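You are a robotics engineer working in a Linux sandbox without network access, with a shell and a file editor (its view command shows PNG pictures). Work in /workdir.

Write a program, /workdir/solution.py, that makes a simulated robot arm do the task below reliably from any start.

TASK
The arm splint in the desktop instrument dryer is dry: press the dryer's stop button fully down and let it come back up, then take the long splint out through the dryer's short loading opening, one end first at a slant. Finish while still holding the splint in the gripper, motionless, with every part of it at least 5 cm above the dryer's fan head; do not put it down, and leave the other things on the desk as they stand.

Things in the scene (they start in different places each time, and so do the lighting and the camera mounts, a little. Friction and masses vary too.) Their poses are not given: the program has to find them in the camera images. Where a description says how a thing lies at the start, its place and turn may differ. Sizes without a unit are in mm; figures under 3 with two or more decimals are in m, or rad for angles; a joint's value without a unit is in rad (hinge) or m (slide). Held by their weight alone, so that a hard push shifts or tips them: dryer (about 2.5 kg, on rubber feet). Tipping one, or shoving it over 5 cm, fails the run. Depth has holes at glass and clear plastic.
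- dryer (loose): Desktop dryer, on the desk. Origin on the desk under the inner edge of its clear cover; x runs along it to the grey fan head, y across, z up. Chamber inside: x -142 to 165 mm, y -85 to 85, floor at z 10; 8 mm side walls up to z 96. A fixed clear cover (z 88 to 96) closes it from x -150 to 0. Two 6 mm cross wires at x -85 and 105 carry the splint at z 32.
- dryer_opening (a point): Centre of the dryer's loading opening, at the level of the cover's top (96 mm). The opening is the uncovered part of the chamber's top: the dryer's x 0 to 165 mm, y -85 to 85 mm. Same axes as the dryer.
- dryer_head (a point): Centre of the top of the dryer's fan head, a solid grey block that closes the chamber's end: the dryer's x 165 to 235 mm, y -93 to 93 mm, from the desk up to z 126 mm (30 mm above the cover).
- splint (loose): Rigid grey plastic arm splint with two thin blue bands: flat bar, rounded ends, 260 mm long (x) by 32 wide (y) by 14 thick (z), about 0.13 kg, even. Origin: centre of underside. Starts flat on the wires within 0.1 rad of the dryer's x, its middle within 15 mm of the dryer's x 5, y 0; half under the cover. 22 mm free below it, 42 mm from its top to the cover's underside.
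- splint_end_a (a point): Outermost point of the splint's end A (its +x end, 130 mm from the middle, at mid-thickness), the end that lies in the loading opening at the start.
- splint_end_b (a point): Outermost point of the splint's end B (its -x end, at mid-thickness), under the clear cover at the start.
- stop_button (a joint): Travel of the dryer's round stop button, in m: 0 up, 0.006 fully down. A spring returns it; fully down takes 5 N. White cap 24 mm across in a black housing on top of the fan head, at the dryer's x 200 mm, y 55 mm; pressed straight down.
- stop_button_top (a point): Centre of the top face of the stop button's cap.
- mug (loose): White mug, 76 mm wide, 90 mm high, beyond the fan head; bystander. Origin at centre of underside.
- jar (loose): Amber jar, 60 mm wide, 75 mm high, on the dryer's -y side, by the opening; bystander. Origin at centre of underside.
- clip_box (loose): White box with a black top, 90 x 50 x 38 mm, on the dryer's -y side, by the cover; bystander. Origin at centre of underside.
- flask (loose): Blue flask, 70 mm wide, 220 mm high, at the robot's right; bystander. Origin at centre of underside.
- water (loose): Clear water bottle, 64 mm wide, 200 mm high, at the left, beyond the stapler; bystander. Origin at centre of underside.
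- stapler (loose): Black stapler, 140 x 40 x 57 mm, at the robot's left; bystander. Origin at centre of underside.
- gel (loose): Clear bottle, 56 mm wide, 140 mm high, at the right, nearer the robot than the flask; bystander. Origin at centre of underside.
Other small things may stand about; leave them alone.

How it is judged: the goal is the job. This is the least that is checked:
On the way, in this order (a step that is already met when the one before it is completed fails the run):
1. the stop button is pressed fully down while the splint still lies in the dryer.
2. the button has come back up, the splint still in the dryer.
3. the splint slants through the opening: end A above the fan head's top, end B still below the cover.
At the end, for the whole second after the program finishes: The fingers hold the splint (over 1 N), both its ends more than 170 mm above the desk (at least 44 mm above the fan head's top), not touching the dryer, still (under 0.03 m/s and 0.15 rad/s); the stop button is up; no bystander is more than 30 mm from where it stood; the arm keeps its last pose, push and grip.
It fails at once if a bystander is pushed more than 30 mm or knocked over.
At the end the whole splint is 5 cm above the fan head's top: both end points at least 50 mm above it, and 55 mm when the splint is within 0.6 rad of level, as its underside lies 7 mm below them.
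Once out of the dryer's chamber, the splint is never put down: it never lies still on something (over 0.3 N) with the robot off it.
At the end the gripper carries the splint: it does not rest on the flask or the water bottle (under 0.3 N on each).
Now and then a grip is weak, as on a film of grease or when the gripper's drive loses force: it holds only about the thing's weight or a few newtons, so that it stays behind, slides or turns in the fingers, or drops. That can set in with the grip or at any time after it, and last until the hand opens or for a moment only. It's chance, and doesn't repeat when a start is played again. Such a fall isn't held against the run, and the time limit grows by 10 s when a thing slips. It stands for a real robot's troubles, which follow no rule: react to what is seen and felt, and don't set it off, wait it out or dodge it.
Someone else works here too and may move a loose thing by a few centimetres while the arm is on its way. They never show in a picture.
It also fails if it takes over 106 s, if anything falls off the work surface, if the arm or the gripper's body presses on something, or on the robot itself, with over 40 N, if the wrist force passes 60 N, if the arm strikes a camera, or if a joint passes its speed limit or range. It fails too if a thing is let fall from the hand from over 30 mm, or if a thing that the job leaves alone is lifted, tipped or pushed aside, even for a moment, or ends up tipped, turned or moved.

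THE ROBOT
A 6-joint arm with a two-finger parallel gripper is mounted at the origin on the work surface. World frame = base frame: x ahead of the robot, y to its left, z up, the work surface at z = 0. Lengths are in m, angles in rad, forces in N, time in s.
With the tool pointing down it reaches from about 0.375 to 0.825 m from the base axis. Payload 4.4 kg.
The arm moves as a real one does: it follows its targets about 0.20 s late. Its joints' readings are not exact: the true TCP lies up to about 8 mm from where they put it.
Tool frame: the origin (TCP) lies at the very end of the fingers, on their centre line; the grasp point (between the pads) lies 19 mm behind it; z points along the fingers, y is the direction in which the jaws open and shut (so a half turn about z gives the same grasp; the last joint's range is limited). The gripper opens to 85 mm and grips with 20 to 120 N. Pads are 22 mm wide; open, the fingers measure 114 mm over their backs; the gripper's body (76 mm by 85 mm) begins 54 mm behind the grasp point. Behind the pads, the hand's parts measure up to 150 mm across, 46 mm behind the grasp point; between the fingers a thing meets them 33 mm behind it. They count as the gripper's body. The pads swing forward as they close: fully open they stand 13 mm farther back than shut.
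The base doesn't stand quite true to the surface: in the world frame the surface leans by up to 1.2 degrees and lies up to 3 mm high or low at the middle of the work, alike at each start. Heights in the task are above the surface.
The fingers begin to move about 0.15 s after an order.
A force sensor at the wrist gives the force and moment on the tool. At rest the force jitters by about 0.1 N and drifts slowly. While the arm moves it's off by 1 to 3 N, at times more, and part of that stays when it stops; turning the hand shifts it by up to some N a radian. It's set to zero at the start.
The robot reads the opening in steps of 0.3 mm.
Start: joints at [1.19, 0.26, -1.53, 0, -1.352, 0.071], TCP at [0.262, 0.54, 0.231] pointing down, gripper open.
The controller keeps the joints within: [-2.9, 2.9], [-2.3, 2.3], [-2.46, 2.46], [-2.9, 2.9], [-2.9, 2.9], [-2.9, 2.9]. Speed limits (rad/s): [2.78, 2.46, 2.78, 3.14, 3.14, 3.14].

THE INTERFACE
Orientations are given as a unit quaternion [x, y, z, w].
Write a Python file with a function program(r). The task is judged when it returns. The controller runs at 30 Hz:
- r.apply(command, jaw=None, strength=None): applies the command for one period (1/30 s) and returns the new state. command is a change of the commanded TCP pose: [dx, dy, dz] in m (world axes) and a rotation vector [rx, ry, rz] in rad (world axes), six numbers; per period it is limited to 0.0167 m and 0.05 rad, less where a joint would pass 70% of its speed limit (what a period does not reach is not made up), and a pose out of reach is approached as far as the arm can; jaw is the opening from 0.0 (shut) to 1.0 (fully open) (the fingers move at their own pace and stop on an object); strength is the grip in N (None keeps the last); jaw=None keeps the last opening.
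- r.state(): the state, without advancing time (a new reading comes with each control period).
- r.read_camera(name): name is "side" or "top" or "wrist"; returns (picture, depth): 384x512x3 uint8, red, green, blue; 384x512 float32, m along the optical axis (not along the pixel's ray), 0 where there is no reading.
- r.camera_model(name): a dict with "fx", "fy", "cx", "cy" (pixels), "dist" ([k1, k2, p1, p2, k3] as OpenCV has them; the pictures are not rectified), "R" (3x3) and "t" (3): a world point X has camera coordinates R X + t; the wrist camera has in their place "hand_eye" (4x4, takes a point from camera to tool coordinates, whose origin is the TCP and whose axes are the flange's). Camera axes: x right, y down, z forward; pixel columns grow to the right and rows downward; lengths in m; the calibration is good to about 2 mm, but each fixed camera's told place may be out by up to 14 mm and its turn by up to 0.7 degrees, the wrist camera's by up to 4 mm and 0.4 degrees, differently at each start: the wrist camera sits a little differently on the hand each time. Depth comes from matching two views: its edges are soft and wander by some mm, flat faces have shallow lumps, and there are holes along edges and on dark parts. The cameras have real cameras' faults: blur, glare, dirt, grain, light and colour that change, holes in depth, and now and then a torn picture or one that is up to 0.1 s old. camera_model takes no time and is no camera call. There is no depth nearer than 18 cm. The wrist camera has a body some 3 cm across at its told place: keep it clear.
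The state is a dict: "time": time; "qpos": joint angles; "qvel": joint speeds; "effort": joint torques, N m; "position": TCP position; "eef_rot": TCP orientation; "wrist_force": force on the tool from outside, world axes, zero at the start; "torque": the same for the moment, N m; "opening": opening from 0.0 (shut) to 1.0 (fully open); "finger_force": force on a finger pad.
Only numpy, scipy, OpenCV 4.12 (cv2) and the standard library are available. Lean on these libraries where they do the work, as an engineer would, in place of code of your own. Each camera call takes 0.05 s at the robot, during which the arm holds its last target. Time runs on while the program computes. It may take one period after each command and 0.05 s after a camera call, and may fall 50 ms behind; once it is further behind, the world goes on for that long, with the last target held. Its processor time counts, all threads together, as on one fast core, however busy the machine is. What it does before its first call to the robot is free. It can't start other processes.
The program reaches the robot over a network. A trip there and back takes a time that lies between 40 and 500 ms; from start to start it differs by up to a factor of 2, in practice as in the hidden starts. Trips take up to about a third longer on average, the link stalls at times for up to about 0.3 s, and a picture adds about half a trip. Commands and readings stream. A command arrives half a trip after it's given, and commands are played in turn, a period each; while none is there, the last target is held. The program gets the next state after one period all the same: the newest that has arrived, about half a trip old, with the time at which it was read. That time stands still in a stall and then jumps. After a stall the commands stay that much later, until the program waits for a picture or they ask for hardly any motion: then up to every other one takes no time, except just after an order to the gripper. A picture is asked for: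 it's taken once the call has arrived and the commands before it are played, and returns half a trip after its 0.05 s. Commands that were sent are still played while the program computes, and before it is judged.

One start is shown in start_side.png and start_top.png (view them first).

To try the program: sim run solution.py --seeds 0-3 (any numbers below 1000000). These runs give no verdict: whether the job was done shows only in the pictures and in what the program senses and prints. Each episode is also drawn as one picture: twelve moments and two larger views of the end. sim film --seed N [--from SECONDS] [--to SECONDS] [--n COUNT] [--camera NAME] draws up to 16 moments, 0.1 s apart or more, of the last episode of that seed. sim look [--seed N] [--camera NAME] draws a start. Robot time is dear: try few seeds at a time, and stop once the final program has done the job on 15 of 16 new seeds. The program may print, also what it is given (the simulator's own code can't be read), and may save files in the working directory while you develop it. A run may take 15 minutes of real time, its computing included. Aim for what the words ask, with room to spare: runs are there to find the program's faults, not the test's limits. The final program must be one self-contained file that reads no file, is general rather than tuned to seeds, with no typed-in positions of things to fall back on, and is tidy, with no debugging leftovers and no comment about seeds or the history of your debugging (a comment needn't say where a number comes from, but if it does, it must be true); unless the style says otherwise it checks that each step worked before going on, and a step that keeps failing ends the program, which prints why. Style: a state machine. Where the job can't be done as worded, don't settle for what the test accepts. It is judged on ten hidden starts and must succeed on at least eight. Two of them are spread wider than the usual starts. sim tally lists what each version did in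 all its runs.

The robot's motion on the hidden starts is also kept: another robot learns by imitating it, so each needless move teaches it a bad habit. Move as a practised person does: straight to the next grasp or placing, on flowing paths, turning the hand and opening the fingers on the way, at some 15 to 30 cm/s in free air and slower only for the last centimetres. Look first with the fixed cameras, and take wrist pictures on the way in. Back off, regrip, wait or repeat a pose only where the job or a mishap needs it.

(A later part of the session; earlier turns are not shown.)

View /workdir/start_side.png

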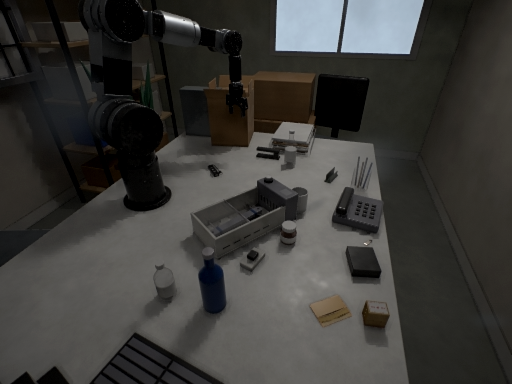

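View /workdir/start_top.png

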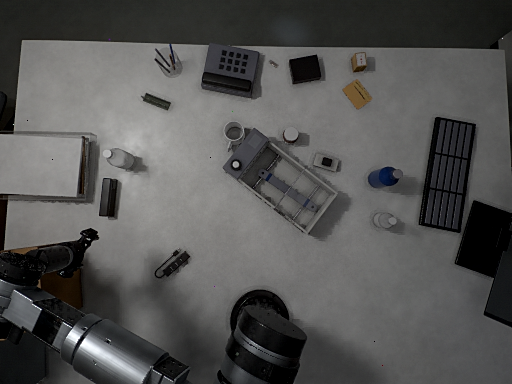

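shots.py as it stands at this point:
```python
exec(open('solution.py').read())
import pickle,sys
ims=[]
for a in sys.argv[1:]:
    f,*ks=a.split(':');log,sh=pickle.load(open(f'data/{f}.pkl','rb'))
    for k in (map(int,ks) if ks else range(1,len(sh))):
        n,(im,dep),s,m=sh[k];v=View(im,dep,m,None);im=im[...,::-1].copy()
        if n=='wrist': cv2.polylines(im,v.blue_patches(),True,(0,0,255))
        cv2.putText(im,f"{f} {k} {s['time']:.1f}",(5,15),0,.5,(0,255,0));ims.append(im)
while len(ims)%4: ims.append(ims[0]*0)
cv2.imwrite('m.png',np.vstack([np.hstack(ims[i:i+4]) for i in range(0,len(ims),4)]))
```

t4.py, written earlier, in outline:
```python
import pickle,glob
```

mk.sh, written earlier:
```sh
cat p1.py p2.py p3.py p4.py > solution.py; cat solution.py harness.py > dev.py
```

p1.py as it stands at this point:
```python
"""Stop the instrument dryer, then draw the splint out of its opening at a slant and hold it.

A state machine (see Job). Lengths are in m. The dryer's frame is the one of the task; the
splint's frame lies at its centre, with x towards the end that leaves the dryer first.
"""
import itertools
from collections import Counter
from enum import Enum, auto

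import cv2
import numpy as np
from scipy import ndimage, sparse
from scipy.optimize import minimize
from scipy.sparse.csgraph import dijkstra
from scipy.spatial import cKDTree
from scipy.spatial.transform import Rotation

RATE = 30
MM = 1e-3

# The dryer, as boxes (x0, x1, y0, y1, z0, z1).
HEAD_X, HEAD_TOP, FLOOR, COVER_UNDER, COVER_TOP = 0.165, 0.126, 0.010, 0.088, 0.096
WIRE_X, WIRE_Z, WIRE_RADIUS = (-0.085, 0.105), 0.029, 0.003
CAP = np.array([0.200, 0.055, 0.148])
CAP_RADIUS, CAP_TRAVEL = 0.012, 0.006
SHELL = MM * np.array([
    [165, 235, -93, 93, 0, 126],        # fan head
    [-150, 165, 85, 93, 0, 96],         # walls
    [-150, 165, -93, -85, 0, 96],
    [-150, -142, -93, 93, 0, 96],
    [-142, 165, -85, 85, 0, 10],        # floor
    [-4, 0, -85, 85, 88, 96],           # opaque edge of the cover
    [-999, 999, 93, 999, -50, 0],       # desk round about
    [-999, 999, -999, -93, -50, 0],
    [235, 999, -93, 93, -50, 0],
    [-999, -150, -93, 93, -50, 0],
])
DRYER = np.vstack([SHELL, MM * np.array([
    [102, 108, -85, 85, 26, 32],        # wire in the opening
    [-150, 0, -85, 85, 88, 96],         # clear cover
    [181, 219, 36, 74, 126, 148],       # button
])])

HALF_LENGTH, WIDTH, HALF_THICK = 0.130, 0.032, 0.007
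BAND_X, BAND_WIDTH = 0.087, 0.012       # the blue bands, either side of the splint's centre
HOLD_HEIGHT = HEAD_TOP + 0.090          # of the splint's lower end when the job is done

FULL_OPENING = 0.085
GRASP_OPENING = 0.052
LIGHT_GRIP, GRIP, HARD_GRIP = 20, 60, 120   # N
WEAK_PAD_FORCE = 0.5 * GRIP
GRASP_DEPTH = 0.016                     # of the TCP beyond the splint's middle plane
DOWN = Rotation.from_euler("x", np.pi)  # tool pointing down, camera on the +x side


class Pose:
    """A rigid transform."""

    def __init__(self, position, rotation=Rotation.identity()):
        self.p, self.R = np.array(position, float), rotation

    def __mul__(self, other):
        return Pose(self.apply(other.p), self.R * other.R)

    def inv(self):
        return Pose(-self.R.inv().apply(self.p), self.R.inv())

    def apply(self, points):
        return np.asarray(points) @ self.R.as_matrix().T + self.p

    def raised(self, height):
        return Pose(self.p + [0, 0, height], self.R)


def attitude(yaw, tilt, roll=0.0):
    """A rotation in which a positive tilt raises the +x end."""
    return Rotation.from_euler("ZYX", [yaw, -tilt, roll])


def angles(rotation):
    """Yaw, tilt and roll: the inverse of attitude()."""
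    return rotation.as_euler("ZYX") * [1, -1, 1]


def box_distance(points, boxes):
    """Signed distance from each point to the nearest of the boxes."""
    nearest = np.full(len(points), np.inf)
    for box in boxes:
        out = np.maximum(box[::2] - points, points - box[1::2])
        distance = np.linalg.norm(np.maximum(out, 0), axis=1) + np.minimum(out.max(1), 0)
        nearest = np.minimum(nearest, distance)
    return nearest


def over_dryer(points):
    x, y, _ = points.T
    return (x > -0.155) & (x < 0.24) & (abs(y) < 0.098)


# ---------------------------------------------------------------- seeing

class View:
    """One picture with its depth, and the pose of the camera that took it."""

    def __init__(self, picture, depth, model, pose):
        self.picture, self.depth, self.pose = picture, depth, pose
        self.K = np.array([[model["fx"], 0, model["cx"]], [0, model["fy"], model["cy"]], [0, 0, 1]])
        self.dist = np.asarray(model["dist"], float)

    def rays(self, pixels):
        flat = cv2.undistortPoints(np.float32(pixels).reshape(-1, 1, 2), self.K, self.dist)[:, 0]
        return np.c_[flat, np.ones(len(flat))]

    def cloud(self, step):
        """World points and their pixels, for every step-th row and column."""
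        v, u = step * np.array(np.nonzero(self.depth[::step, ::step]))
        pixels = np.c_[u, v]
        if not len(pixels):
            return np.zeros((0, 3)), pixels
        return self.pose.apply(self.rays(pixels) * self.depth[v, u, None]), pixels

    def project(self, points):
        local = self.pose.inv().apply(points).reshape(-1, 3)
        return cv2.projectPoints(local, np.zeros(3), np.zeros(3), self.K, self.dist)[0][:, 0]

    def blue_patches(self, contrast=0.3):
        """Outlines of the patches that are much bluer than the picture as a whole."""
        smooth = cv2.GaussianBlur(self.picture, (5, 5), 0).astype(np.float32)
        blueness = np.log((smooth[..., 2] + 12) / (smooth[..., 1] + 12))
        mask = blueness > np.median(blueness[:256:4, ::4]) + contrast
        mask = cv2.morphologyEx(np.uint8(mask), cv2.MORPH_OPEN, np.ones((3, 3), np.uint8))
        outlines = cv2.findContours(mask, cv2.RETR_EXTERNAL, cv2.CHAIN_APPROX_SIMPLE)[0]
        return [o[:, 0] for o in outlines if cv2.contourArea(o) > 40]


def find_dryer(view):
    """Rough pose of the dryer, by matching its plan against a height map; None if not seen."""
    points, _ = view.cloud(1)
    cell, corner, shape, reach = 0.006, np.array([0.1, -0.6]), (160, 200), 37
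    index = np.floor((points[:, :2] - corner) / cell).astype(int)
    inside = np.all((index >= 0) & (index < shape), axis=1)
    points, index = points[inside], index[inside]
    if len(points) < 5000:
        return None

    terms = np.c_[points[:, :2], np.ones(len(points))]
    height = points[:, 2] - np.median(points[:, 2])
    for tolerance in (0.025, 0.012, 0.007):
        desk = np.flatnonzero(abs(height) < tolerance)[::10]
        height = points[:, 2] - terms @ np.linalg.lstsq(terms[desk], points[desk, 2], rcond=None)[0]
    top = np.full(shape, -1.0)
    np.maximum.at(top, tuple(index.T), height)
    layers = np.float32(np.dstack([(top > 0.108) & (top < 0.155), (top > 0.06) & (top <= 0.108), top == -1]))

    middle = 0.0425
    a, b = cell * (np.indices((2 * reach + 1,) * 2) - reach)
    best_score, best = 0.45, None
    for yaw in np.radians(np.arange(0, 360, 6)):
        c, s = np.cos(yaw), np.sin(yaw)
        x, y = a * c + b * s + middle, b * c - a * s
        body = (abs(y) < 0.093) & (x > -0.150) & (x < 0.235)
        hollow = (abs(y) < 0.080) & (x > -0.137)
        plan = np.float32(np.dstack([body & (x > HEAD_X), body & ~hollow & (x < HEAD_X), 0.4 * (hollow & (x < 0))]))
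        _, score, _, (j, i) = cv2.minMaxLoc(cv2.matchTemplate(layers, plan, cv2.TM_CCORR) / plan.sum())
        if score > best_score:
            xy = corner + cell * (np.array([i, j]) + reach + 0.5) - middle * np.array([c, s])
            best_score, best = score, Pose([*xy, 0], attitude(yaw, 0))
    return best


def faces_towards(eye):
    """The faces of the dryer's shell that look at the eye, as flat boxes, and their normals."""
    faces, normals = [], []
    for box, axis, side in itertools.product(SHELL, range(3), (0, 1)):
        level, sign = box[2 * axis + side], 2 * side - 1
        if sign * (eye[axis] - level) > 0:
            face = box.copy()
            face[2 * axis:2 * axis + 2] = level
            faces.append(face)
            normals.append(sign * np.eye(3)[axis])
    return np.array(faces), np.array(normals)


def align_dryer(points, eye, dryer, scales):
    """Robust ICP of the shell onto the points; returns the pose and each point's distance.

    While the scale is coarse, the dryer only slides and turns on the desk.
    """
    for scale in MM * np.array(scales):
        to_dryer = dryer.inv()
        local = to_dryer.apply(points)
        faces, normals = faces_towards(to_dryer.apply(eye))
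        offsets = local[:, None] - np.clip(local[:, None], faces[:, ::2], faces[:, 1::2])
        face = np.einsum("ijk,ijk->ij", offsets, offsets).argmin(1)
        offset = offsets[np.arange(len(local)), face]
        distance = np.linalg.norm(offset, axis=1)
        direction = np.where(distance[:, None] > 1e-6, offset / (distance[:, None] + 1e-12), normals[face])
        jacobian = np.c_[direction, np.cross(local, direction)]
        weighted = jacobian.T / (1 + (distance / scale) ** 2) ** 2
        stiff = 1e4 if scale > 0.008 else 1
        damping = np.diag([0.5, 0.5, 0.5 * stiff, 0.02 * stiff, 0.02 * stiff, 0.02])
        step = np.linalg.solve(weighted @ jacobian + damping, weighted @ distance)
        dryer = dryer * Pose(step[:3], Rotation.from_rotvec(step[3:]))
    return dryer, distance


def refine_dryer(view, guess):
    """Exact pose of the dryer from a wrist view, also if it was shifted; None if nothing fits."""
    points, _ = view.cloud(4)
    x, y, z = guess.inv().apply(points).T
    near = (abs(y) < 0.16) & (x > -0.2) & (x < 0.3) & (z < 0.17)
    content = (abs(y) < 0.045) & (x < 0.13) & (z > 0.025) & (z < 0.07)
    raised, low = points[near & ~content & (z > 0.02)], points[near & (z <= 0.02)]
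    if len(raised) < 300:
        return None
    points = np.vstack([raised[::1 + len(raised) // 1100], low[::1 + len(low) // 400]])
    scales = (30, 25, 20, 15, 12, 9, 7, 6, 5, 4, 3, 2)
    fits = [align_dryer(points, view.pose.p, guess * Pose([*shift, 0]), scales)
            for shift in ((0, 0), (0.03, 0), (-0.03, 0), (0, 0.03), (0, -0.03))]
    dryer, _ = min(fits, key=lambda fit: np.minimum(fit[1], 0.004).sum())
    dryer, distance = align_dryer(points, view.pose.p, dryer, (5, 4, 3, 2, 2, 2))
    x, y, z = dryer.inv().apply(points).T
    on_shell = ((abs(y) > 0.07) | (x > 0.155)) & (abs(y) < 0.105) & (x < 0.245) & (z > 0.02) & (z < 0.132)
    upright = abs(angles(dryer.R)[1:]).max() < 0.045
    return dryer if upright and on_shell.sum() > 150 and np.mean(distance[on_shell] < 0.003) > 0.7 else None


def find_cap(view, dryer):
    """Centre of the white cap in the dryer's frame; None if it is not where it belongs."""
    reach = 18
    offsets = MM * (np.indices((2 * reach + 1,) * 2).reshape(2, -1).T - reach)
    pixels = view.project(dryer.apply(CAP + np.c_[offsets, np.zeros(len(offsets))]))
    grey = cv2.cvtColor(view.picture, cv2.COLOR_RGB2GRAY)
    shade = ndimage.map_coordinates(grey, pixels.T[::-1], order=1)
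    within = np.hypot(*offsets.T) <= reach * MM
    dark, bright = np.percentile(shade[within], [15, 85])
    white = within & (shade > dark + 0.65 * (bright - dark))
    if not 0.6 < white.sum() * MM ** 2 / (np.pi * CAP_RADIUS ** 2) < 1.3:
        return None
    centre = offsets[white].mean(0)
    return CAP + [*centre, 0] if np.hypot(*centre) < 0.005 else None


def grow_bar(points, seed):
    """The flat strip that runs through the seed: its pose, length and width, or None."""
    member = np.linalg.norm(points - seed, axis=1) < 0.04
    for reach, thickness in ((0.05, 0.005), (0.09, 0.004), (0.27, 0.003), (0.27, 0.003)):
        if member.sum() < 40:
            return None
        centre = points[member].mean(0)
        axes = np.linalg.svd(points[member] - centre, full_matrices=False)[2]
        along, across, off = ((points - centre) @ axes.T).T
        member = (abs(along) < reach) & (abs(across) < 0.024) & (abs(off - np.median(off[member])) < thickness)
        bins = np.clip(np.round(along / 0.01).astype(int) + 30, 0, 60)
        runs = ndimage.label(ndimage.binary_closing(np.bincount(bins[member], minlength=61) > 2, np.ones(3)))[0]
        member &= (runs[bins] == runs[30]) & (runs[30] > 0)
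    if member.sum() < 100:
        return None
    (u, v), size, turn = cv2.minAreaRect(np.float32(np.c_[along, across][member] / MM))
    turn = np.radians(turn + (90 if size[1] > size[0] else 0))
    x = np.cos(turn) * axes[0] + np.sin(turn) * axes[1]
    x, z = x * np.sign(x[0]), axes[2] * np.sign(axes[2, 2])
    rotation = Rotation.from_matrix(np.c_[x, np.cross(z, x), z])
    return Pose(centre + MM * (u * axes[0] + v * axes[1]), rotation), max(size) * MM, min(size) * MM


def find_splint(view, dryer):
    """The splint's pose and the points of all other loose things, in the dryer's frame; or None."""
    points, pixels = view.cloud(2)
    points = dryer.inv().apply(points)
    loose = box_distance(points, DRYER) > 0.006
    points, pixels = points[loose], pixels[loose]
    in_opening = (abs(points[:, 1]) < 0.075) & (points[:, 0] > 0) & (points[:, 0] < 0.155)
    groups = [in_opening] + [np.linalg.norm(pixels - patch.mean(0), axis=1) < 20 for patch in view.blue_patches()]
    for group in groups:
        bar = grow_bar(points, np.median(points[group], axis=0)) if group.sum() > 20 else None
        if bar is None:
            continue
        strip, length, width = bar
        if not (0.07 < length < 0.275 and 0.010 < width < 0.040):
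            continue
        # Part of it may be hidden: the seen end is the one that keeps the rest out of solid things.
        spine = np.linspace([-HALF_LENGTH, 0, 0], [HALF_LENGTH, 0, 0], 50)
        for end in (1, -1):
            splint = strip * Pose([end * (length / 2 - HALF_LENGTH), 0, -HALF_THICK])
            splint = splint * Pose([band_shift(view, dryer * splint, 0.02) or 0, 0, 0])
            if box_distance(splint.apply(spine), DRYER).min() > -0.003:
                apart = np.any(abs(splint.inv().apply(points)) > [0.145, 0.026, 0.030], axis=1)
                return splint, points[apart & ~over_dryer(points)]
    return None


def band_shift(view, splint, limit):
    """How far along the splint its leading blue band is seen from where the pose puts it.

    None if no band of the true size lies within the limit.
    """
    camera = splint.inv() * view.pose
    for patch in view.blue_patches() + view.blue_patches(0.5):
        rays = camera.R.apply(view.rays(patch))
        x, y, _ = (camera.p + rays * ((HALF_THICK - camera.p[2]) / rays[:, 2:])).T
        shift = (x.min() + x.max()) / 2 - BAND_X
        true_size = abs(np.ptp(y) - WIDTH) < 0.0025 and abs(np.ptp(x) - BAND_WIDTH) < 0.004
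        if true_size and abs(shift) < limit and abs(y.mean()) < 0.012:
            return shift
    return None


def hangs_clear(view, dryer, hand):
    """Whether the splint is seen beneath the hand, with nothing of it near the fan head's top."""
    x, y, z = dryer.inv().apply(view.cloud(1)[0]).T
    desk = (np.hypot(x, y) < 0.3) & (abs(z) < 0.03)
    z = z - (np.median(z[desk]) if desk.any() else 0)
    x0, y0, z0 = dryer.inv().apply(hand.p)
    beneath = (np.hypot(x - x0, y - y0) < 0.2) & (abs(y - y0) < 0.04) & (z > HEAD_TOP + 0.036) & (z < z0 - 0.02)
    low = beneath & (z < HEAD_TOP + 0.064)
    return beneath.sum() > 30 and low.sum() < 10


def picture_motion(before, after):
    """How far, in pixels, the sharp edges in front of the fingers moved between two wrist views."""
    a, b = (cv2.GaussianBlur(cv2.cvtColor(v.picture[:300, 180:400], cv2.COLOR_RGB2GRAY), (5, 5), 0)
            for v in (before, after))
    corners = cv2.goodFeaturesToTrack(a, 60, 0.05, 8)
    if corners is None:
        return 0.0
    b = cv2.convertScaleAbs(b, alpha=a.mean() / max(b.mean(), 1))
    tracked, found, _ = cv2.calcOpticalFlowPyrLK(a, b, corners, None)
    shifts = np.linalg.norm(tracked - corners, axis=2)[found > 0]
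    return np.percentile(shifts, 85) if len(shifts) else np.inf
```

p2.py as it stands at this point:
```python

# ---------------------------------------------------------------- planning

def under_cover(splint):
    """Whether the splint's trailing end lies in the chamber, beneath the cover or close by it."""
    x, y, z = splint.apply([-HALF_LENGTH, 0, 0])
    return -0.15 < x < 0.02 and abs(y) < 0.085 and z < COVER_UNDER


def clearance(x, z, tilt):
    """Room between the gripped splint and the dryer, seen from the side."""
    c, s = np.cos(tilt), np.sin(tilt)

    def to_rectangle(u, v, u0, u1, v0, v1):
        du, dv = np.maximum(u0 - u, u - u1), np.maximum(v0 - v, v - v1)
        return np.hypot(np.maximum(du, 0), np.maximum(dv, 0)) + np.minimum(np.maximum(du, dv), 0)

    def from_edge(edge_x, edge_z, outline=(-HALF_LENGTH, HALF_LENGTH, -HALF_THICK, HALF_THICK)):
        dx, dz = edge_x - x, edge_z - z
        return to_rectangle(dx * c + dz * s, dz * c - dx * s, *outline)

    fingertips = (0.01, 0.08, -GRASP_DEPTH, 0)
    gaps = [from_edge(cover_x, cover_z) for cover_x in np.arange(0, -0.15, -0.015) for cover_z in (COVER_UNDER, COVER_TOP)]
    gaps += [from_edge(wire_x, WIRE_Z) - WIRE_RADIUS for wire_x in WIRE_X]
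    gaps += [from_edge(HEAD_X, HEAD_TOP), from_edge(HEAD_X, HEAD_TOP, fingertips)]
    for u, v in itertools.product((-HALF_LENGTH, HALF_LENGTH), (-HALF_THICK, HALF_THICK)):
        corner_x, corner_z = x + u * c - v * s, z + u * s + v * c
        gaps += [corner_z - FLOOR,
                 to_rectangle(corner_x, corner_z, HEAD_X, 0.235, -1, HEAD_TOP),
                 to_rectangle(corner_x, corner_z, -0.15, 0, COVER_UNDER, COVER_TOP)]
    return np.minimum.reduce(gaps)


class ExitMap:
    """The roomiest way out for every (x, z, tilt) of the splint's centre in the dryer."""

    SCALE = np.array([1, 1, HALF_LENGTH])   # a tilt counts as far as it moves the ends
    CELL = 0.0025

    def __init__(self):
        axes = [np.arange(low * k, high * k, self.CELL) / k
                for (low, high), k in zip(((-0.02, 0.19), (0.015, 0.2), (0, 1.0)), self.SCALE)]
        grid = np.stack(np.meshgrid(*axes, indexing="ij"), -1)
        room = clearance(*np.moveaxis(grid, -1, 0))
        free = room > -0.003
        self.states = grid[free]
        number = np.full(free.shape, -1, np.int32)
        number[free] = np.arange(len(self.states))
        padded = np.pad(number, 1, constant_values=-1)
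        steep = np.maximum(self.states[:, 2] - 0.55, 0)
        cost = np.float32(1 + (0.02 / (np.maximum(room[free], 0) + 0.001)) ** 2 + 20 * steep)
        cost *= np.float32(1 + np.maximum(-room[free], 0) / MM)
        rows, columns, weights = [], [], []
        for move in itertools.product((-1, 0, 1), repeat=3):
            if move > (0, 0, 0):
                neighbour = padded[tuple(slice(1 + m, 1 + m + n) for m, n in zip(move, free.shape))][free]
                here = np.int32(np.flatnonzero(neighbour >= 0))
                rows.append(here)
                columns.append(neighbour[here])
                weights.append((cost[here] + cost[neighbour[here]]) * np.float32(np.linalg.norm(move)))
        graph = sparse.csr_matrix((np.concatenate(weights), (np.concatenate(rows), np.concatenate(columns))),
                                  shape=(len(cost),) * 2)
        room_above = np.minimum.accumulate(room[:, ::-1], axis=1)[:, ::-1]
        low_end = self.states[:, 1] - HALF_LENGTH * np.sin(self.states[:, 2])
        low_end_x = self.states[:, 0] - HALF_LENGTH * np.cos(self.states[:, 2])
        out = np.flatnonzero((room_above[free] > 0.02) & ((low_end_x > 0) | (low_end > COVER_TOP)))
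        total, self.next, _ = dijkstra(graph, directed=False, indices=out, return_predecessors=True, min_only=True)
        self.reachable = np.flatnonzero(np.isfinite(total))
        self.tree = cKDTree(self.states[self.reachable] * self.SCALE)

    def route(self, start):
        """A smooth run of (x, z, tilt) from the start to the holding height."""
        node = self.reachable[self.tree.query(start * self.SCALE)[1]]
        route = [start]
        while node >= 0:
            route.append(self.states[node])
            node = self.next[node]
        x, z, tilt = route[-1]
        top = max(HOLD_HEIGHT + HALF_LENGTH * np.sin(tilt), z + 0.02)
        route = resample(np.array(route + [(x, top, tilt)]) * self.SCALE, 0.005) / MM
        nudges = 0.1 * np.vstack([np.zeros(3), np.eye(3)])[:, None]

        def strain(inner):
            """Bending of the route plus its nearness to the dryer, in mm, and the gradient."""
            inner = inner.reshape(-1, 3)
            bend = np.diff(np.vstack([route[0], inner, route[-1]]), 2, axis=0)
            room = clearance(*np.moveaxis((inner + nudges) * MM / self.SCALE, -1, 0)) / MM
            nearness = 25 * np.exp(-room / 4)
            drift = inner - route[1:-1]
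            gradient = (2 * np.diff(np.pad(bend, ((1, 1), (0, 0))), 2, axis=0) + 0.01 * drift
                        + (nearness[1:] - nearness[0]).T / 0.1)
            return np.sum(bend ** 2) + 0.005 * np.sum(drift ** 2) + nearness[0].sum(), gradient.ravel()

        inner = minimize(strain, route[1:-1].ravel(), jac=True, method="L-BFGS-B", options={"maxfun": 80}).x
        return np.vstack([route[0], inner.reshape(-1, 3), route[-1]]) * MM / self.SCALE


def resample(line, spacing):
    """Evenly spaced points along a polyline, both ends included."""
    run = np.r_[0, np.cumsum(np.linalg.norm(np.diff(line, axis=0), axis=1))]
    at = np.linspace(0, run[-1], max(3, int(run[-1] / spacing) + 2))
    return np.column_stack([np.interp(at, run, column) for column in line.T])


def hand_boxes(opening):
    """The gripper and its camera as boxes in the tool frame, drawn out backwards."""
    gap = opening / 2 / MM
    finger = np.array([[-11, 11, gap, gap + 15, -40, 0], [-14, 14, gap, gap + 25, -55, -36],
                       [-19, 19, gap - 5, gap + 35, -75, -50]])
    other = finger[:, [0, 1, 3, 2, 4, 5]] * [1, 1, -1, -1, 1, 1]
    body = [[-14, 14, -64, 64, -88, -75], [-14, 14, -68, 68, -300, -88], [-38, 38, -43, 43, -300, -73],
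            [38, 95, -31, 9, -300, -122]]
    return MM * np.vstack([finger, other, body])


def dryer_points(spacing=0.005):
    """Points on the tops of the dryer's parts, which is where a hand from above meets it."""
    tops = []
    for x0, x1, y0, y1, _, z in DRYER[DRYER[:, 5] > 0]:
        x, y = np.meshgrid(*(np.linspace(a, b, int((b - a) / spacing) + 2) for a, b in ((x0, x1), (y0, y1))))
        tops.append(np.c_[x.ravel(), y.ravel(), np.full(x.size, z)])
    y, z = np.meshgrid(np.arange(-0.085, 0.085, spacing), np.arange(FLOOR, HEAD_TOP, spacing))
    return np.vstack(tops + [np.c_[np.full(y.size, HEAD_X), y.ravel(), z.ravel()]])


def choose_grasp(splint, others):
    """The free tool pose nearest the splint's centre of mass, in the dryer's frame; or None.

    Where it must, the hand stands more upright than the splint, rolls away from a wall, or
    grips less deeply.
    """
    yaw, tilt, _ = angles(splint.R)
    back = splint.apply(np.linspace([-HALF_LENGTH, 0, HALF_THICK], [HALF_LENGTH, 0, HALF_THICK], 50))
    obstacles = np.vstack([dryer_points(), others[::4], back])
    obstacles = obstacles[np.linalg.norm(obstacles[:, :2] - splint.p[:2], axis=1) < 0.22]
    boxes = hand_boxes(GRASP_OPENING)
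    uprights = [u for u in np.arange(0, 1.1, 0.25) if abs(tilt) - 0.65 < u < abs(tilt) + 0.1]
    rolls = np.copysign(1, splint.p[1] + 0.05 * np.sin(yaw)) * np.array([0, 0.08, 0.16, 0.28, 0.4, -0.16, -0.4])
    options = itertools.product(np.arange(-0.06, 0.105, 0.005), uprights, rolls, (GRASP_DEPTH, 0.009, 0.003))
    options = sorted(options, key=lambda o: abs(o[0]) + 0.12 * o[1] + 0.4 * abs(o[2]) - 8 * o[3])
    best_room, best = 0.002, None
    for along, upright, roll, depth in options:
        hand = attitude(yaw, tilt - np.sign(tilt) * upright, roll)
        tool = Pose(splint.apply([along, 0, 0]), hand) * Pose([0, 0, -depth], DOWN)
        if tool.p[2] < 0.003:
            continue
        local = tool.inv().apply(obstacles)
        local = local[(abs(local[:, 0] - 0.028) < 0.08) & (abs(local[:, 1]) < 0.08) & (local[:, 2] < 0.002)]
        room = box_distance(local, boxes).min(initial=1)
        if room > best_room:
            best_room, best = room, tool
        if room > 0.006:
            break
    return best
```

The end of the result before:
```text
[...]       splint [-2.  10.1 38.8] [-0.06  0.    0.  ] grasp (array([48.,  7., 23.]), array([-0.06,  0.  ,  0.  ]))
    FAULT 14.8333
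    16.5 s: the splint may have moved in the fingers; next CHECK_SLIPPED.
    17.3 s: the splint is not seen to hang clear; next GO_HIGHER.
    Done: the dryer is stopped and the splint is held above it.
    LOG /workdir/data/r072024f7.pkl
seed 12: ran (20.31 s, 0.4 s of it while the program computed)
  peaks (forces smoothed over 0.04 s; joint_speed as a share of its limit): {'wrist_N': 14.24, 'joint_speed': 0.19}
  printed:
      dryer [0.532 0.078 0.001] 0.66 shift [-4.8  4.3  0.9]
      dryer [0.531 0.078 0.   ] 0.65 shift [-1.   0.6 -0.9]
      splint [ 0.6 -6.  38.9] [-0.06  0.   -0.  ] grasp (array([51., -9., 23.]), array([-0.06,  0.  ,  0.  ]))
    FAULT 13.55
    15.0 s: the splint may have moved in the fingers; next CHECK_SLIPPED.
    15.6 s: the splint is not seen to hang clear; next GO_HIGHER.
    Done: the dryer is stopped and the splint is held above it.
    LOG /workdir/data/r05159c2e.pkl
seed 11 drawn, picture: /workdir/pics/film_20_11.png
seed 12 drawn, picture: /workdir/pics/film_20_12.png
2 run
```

```bash
cd /workdir; python3 shots.py r072024f7:3:4:5:6 r05159c2e:3:4:5:6; cat > t7.py <<'E'
from t4 import *
ims=[]
for f in ('r072024f7','r05159c2e'):
    log,sh=pickle.load(open(f'data/{f}.pkl','rb'));D=find_dryer(mk(sh[0])[0]);D=refine_dryer(mk(sh[1])[0],D)
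    print(picture_motion(mk(sh[6])[0],mk(sh[7])[0]),picture_motion(mk(sh[3])[0],mk(sh[7])[0]))
    for k in (4,5):
        v,T=mk(sh[k]);L=D.inv().apply(v.cloud(1)[0]);L=L[abs(L[:,1])<.04];im=np.full((384,512,3),255,np.uint8)
        for x,y,z in L: cv2.circle(im,(int(x*900+200),int(370-z*900)),1,(0,0,0),-1)
        cv2.line(im,(0,int(370-.176*900)),(511,int(370-.176*900)),(0,0,255));ims.append(im)
cv2.imwrite('m.png',np.vstack([cv2.imread('m.png'),np.hstack(ims)]))
E
python3 t7.py
```

View /workdir/m.png

```text
0.89077836 33.652866
1.7381632 37.70183
```

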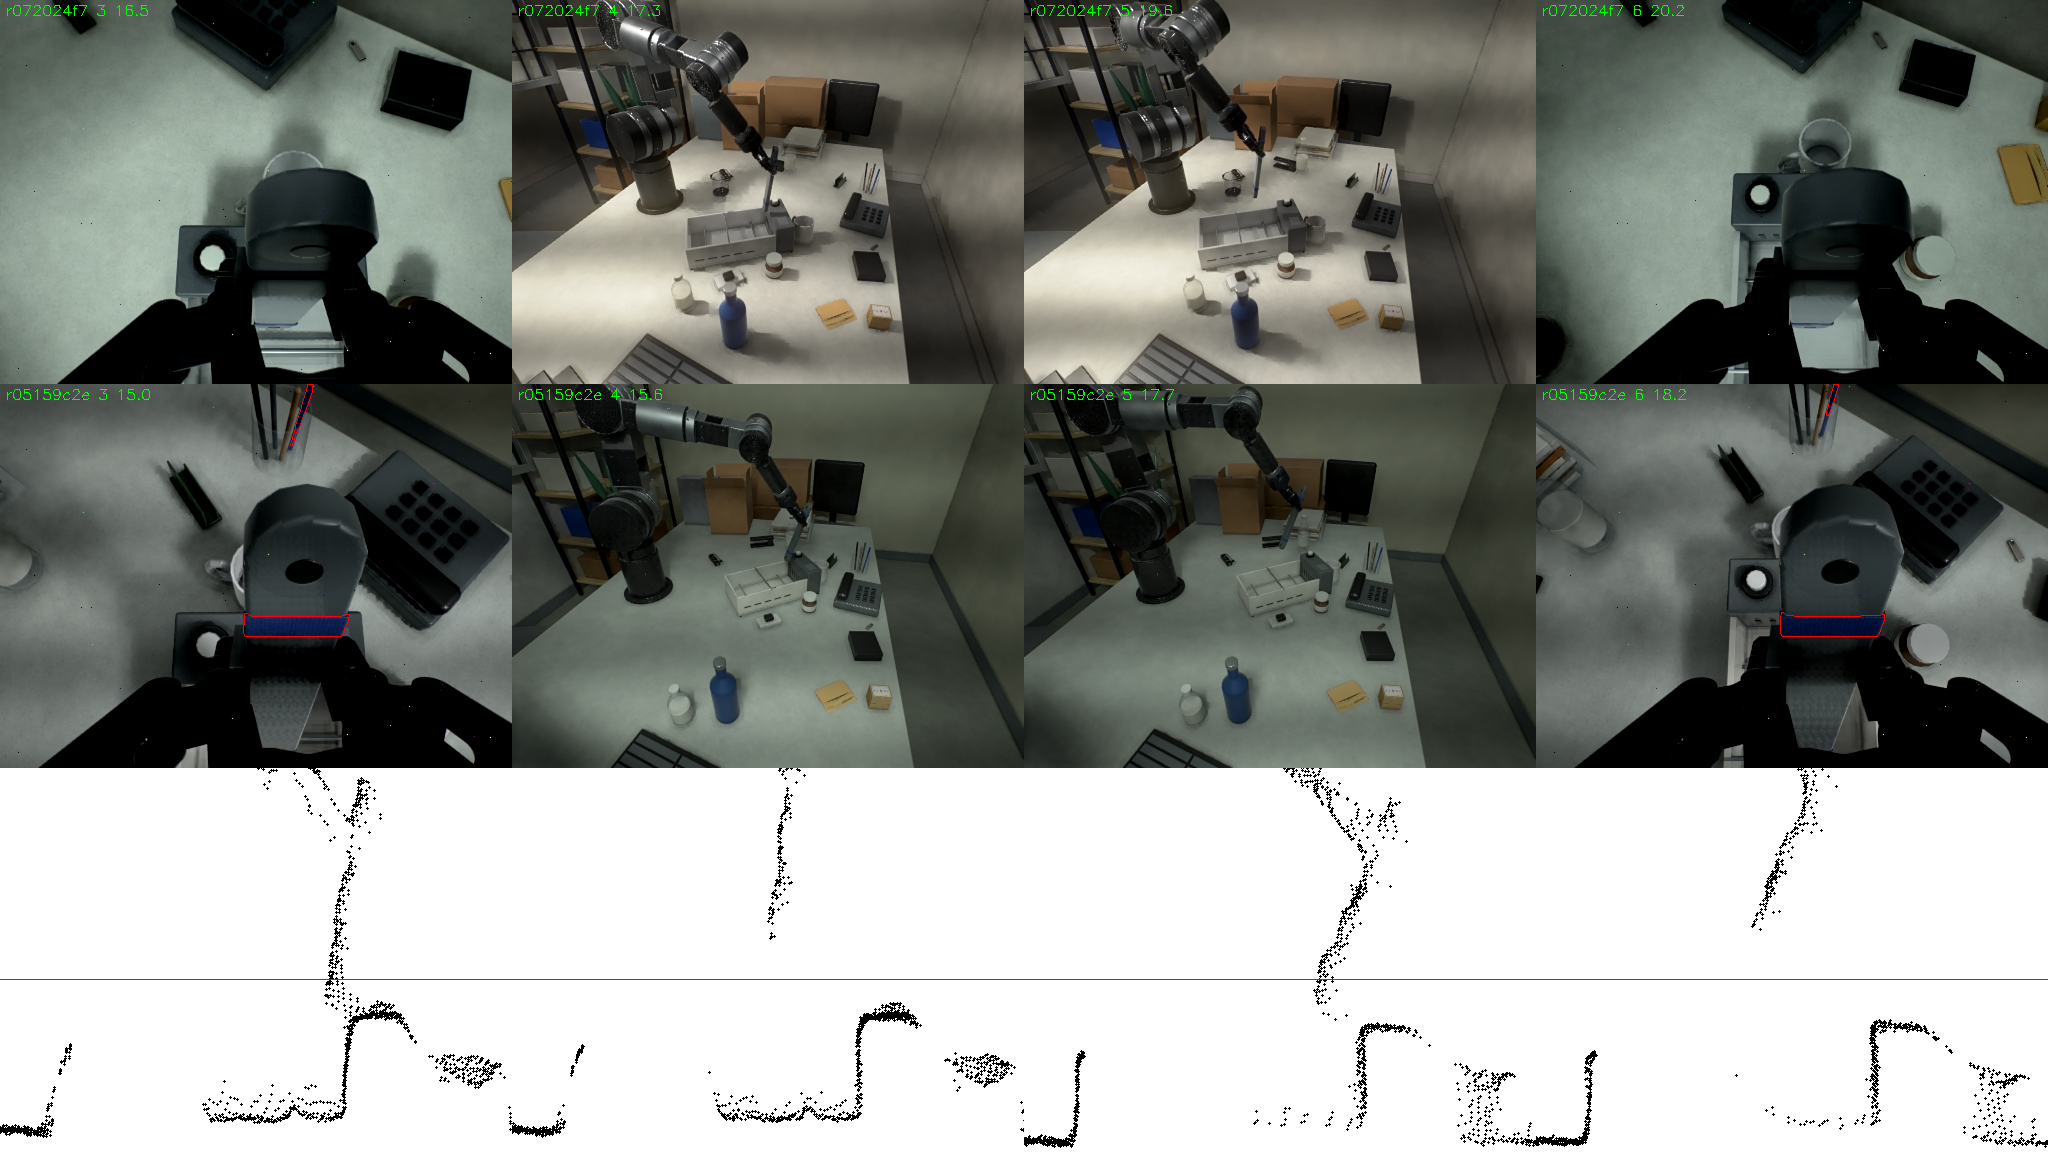

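```bash
cd /workdir; python3 - <<'E'
def rep(s,a,b):
    assert s.count(a)==1,(a,s.count(a)); return s.replace(a,b)
s=open('p1.py').read()
s=rep(s,"HEAD_TOP + 0.064)","HEAD_TOP + 0.068)");s=rep(s,"low.sum() < 10","low.sum() < 6")
open('p1.py','w').write(s)
s=open('p2.py').read()
s=rep(s,"    gaps = [from_edge(cover_x, cover_z) for cover_x in np.arange(0, -0.15, -0.015) for cover_z in (COVER_UNDER, COVER_TOP)]","    gaps = [from_edge(*edge) for edge in itertools.product(np.arange(0, -0.15, -0.015), (COVER_UNDER, COVER_TOP))]")
open('p2.py','w').write(s)
E
sh mk.sh
cat > fault2.py <<'E'
_ch=Job.check_hold
def _c(s):
    if s.visits[State.CHECK_HOLD]>1: return _ch(s)
    a=s.arm;h=s.splint.inv()*s.grasp
    a.follow([(s.dryer*PL.raised(.2-PL.p[2])*h,.2),(s.dryer*PL*h,.15)]);a.hold(.4);a.step(a.target,.045);a.hold(.5)
    a.follow([(a.target.raised(.3-a.target.p[2]),.2)]);a.step(a.target,0);a.hold(1)
    return State.LET_GO
Job.check_hold=_c
E
(cat dev.py; echo "PL=Pose([.04,.2,.035],attitude(.5,0))"; cat fault2.py) > f.py; sim run f.py --seeds 13
(cat dev.py; echo "PL=Pose([.08,-.02,.135],attitude(.15,.15))"; cat fault2.py) > f.py; sim run f.py --seeds 14
```

```text
seed 13: ran (34.55 s, 0.58 s of it while the program computed)
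  peaks (forces smoothed over 0.04 s; joint_speed as a share of its limit): {'wrist_N': 41.11, 'joint_speed': 0.2}
  printed:
      dryer [0.536 0.04  0.001] 0.72 shift [-11.2   2.    1.2]
      dryer [ 0.532  0.04  -0.   ] 0.72 shift [-2.7  2.3 -1.6]
      splint [-3.7 11.2 39. ] [-0.08  0.    0.  ] grasp (array([51.,  7., 23.]), array([-0.08,  0.  ,  0.  ]))
      dryer [0.534 0.041 0.   ] 0.72 shift [ 1.6 -0.7  1. ]
      splint [ 38.4 197.8   6.5] [ 0.42 -0.    0.  ] grasp (array([ 38., 198.,   3.]), array([ 0.42, -0.  ,  0.  ]))
      dryer [ 0.535  0.043 -0.   ] 0.72 shift [ 2.3  1.  -0.7]
      splint [ 38.9 197.7   6.9] [ 0.42  0.   -0.  ] grasp (array([ 39., 198.,   4.]), array([ 0.42,  0.  , -0.  ]))
    Done: the dryer is stopped and the splint is held above it.
    LOG /workdir/data/r042854e0.pkl
seed 13 drawn, picture: /workdir/pics/film_21_13.png
1 run
seed 14: ran (28.18 s, 0.53 s of it while the program computed)
  peaks (forces smoothed over 0.04 s; joint_speed as a share of its limit): {'wrist_N': 19.2, 'joint_speed': 0.26}
  printed:
      dryer [ 0.456 -0.186  0.001] 1.2 shift [ -1.6 -12.2   0.1]
      dryer [ 0.456 -0.187  0.003] 1.2 shift [-1.  0.  2.]
      splint [ 5.6  4.3 39. ] [-0.02 -0.    0.01] grasp (array([46.,  3., 23.]), array([-0.02, -0.  , -0.  ]))
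      dryer [ 0.455 -0.185  0.003] 1.2 shift [0.9 1.2 0.3]
      splint [ 79.3 -22.8 120.6] [ 0.22  0.14 -0.03] grasp (array([ 81., -22., 105.]), array([0.22, 0.14, 0.  ]))
    Done: the dryer is stopped and the splint is held above it.
    LOG /workdir/data/r04d2281e.pkl
seed 14 drawn, picture: /workdir/pics/film_22_14.png
1 run
```

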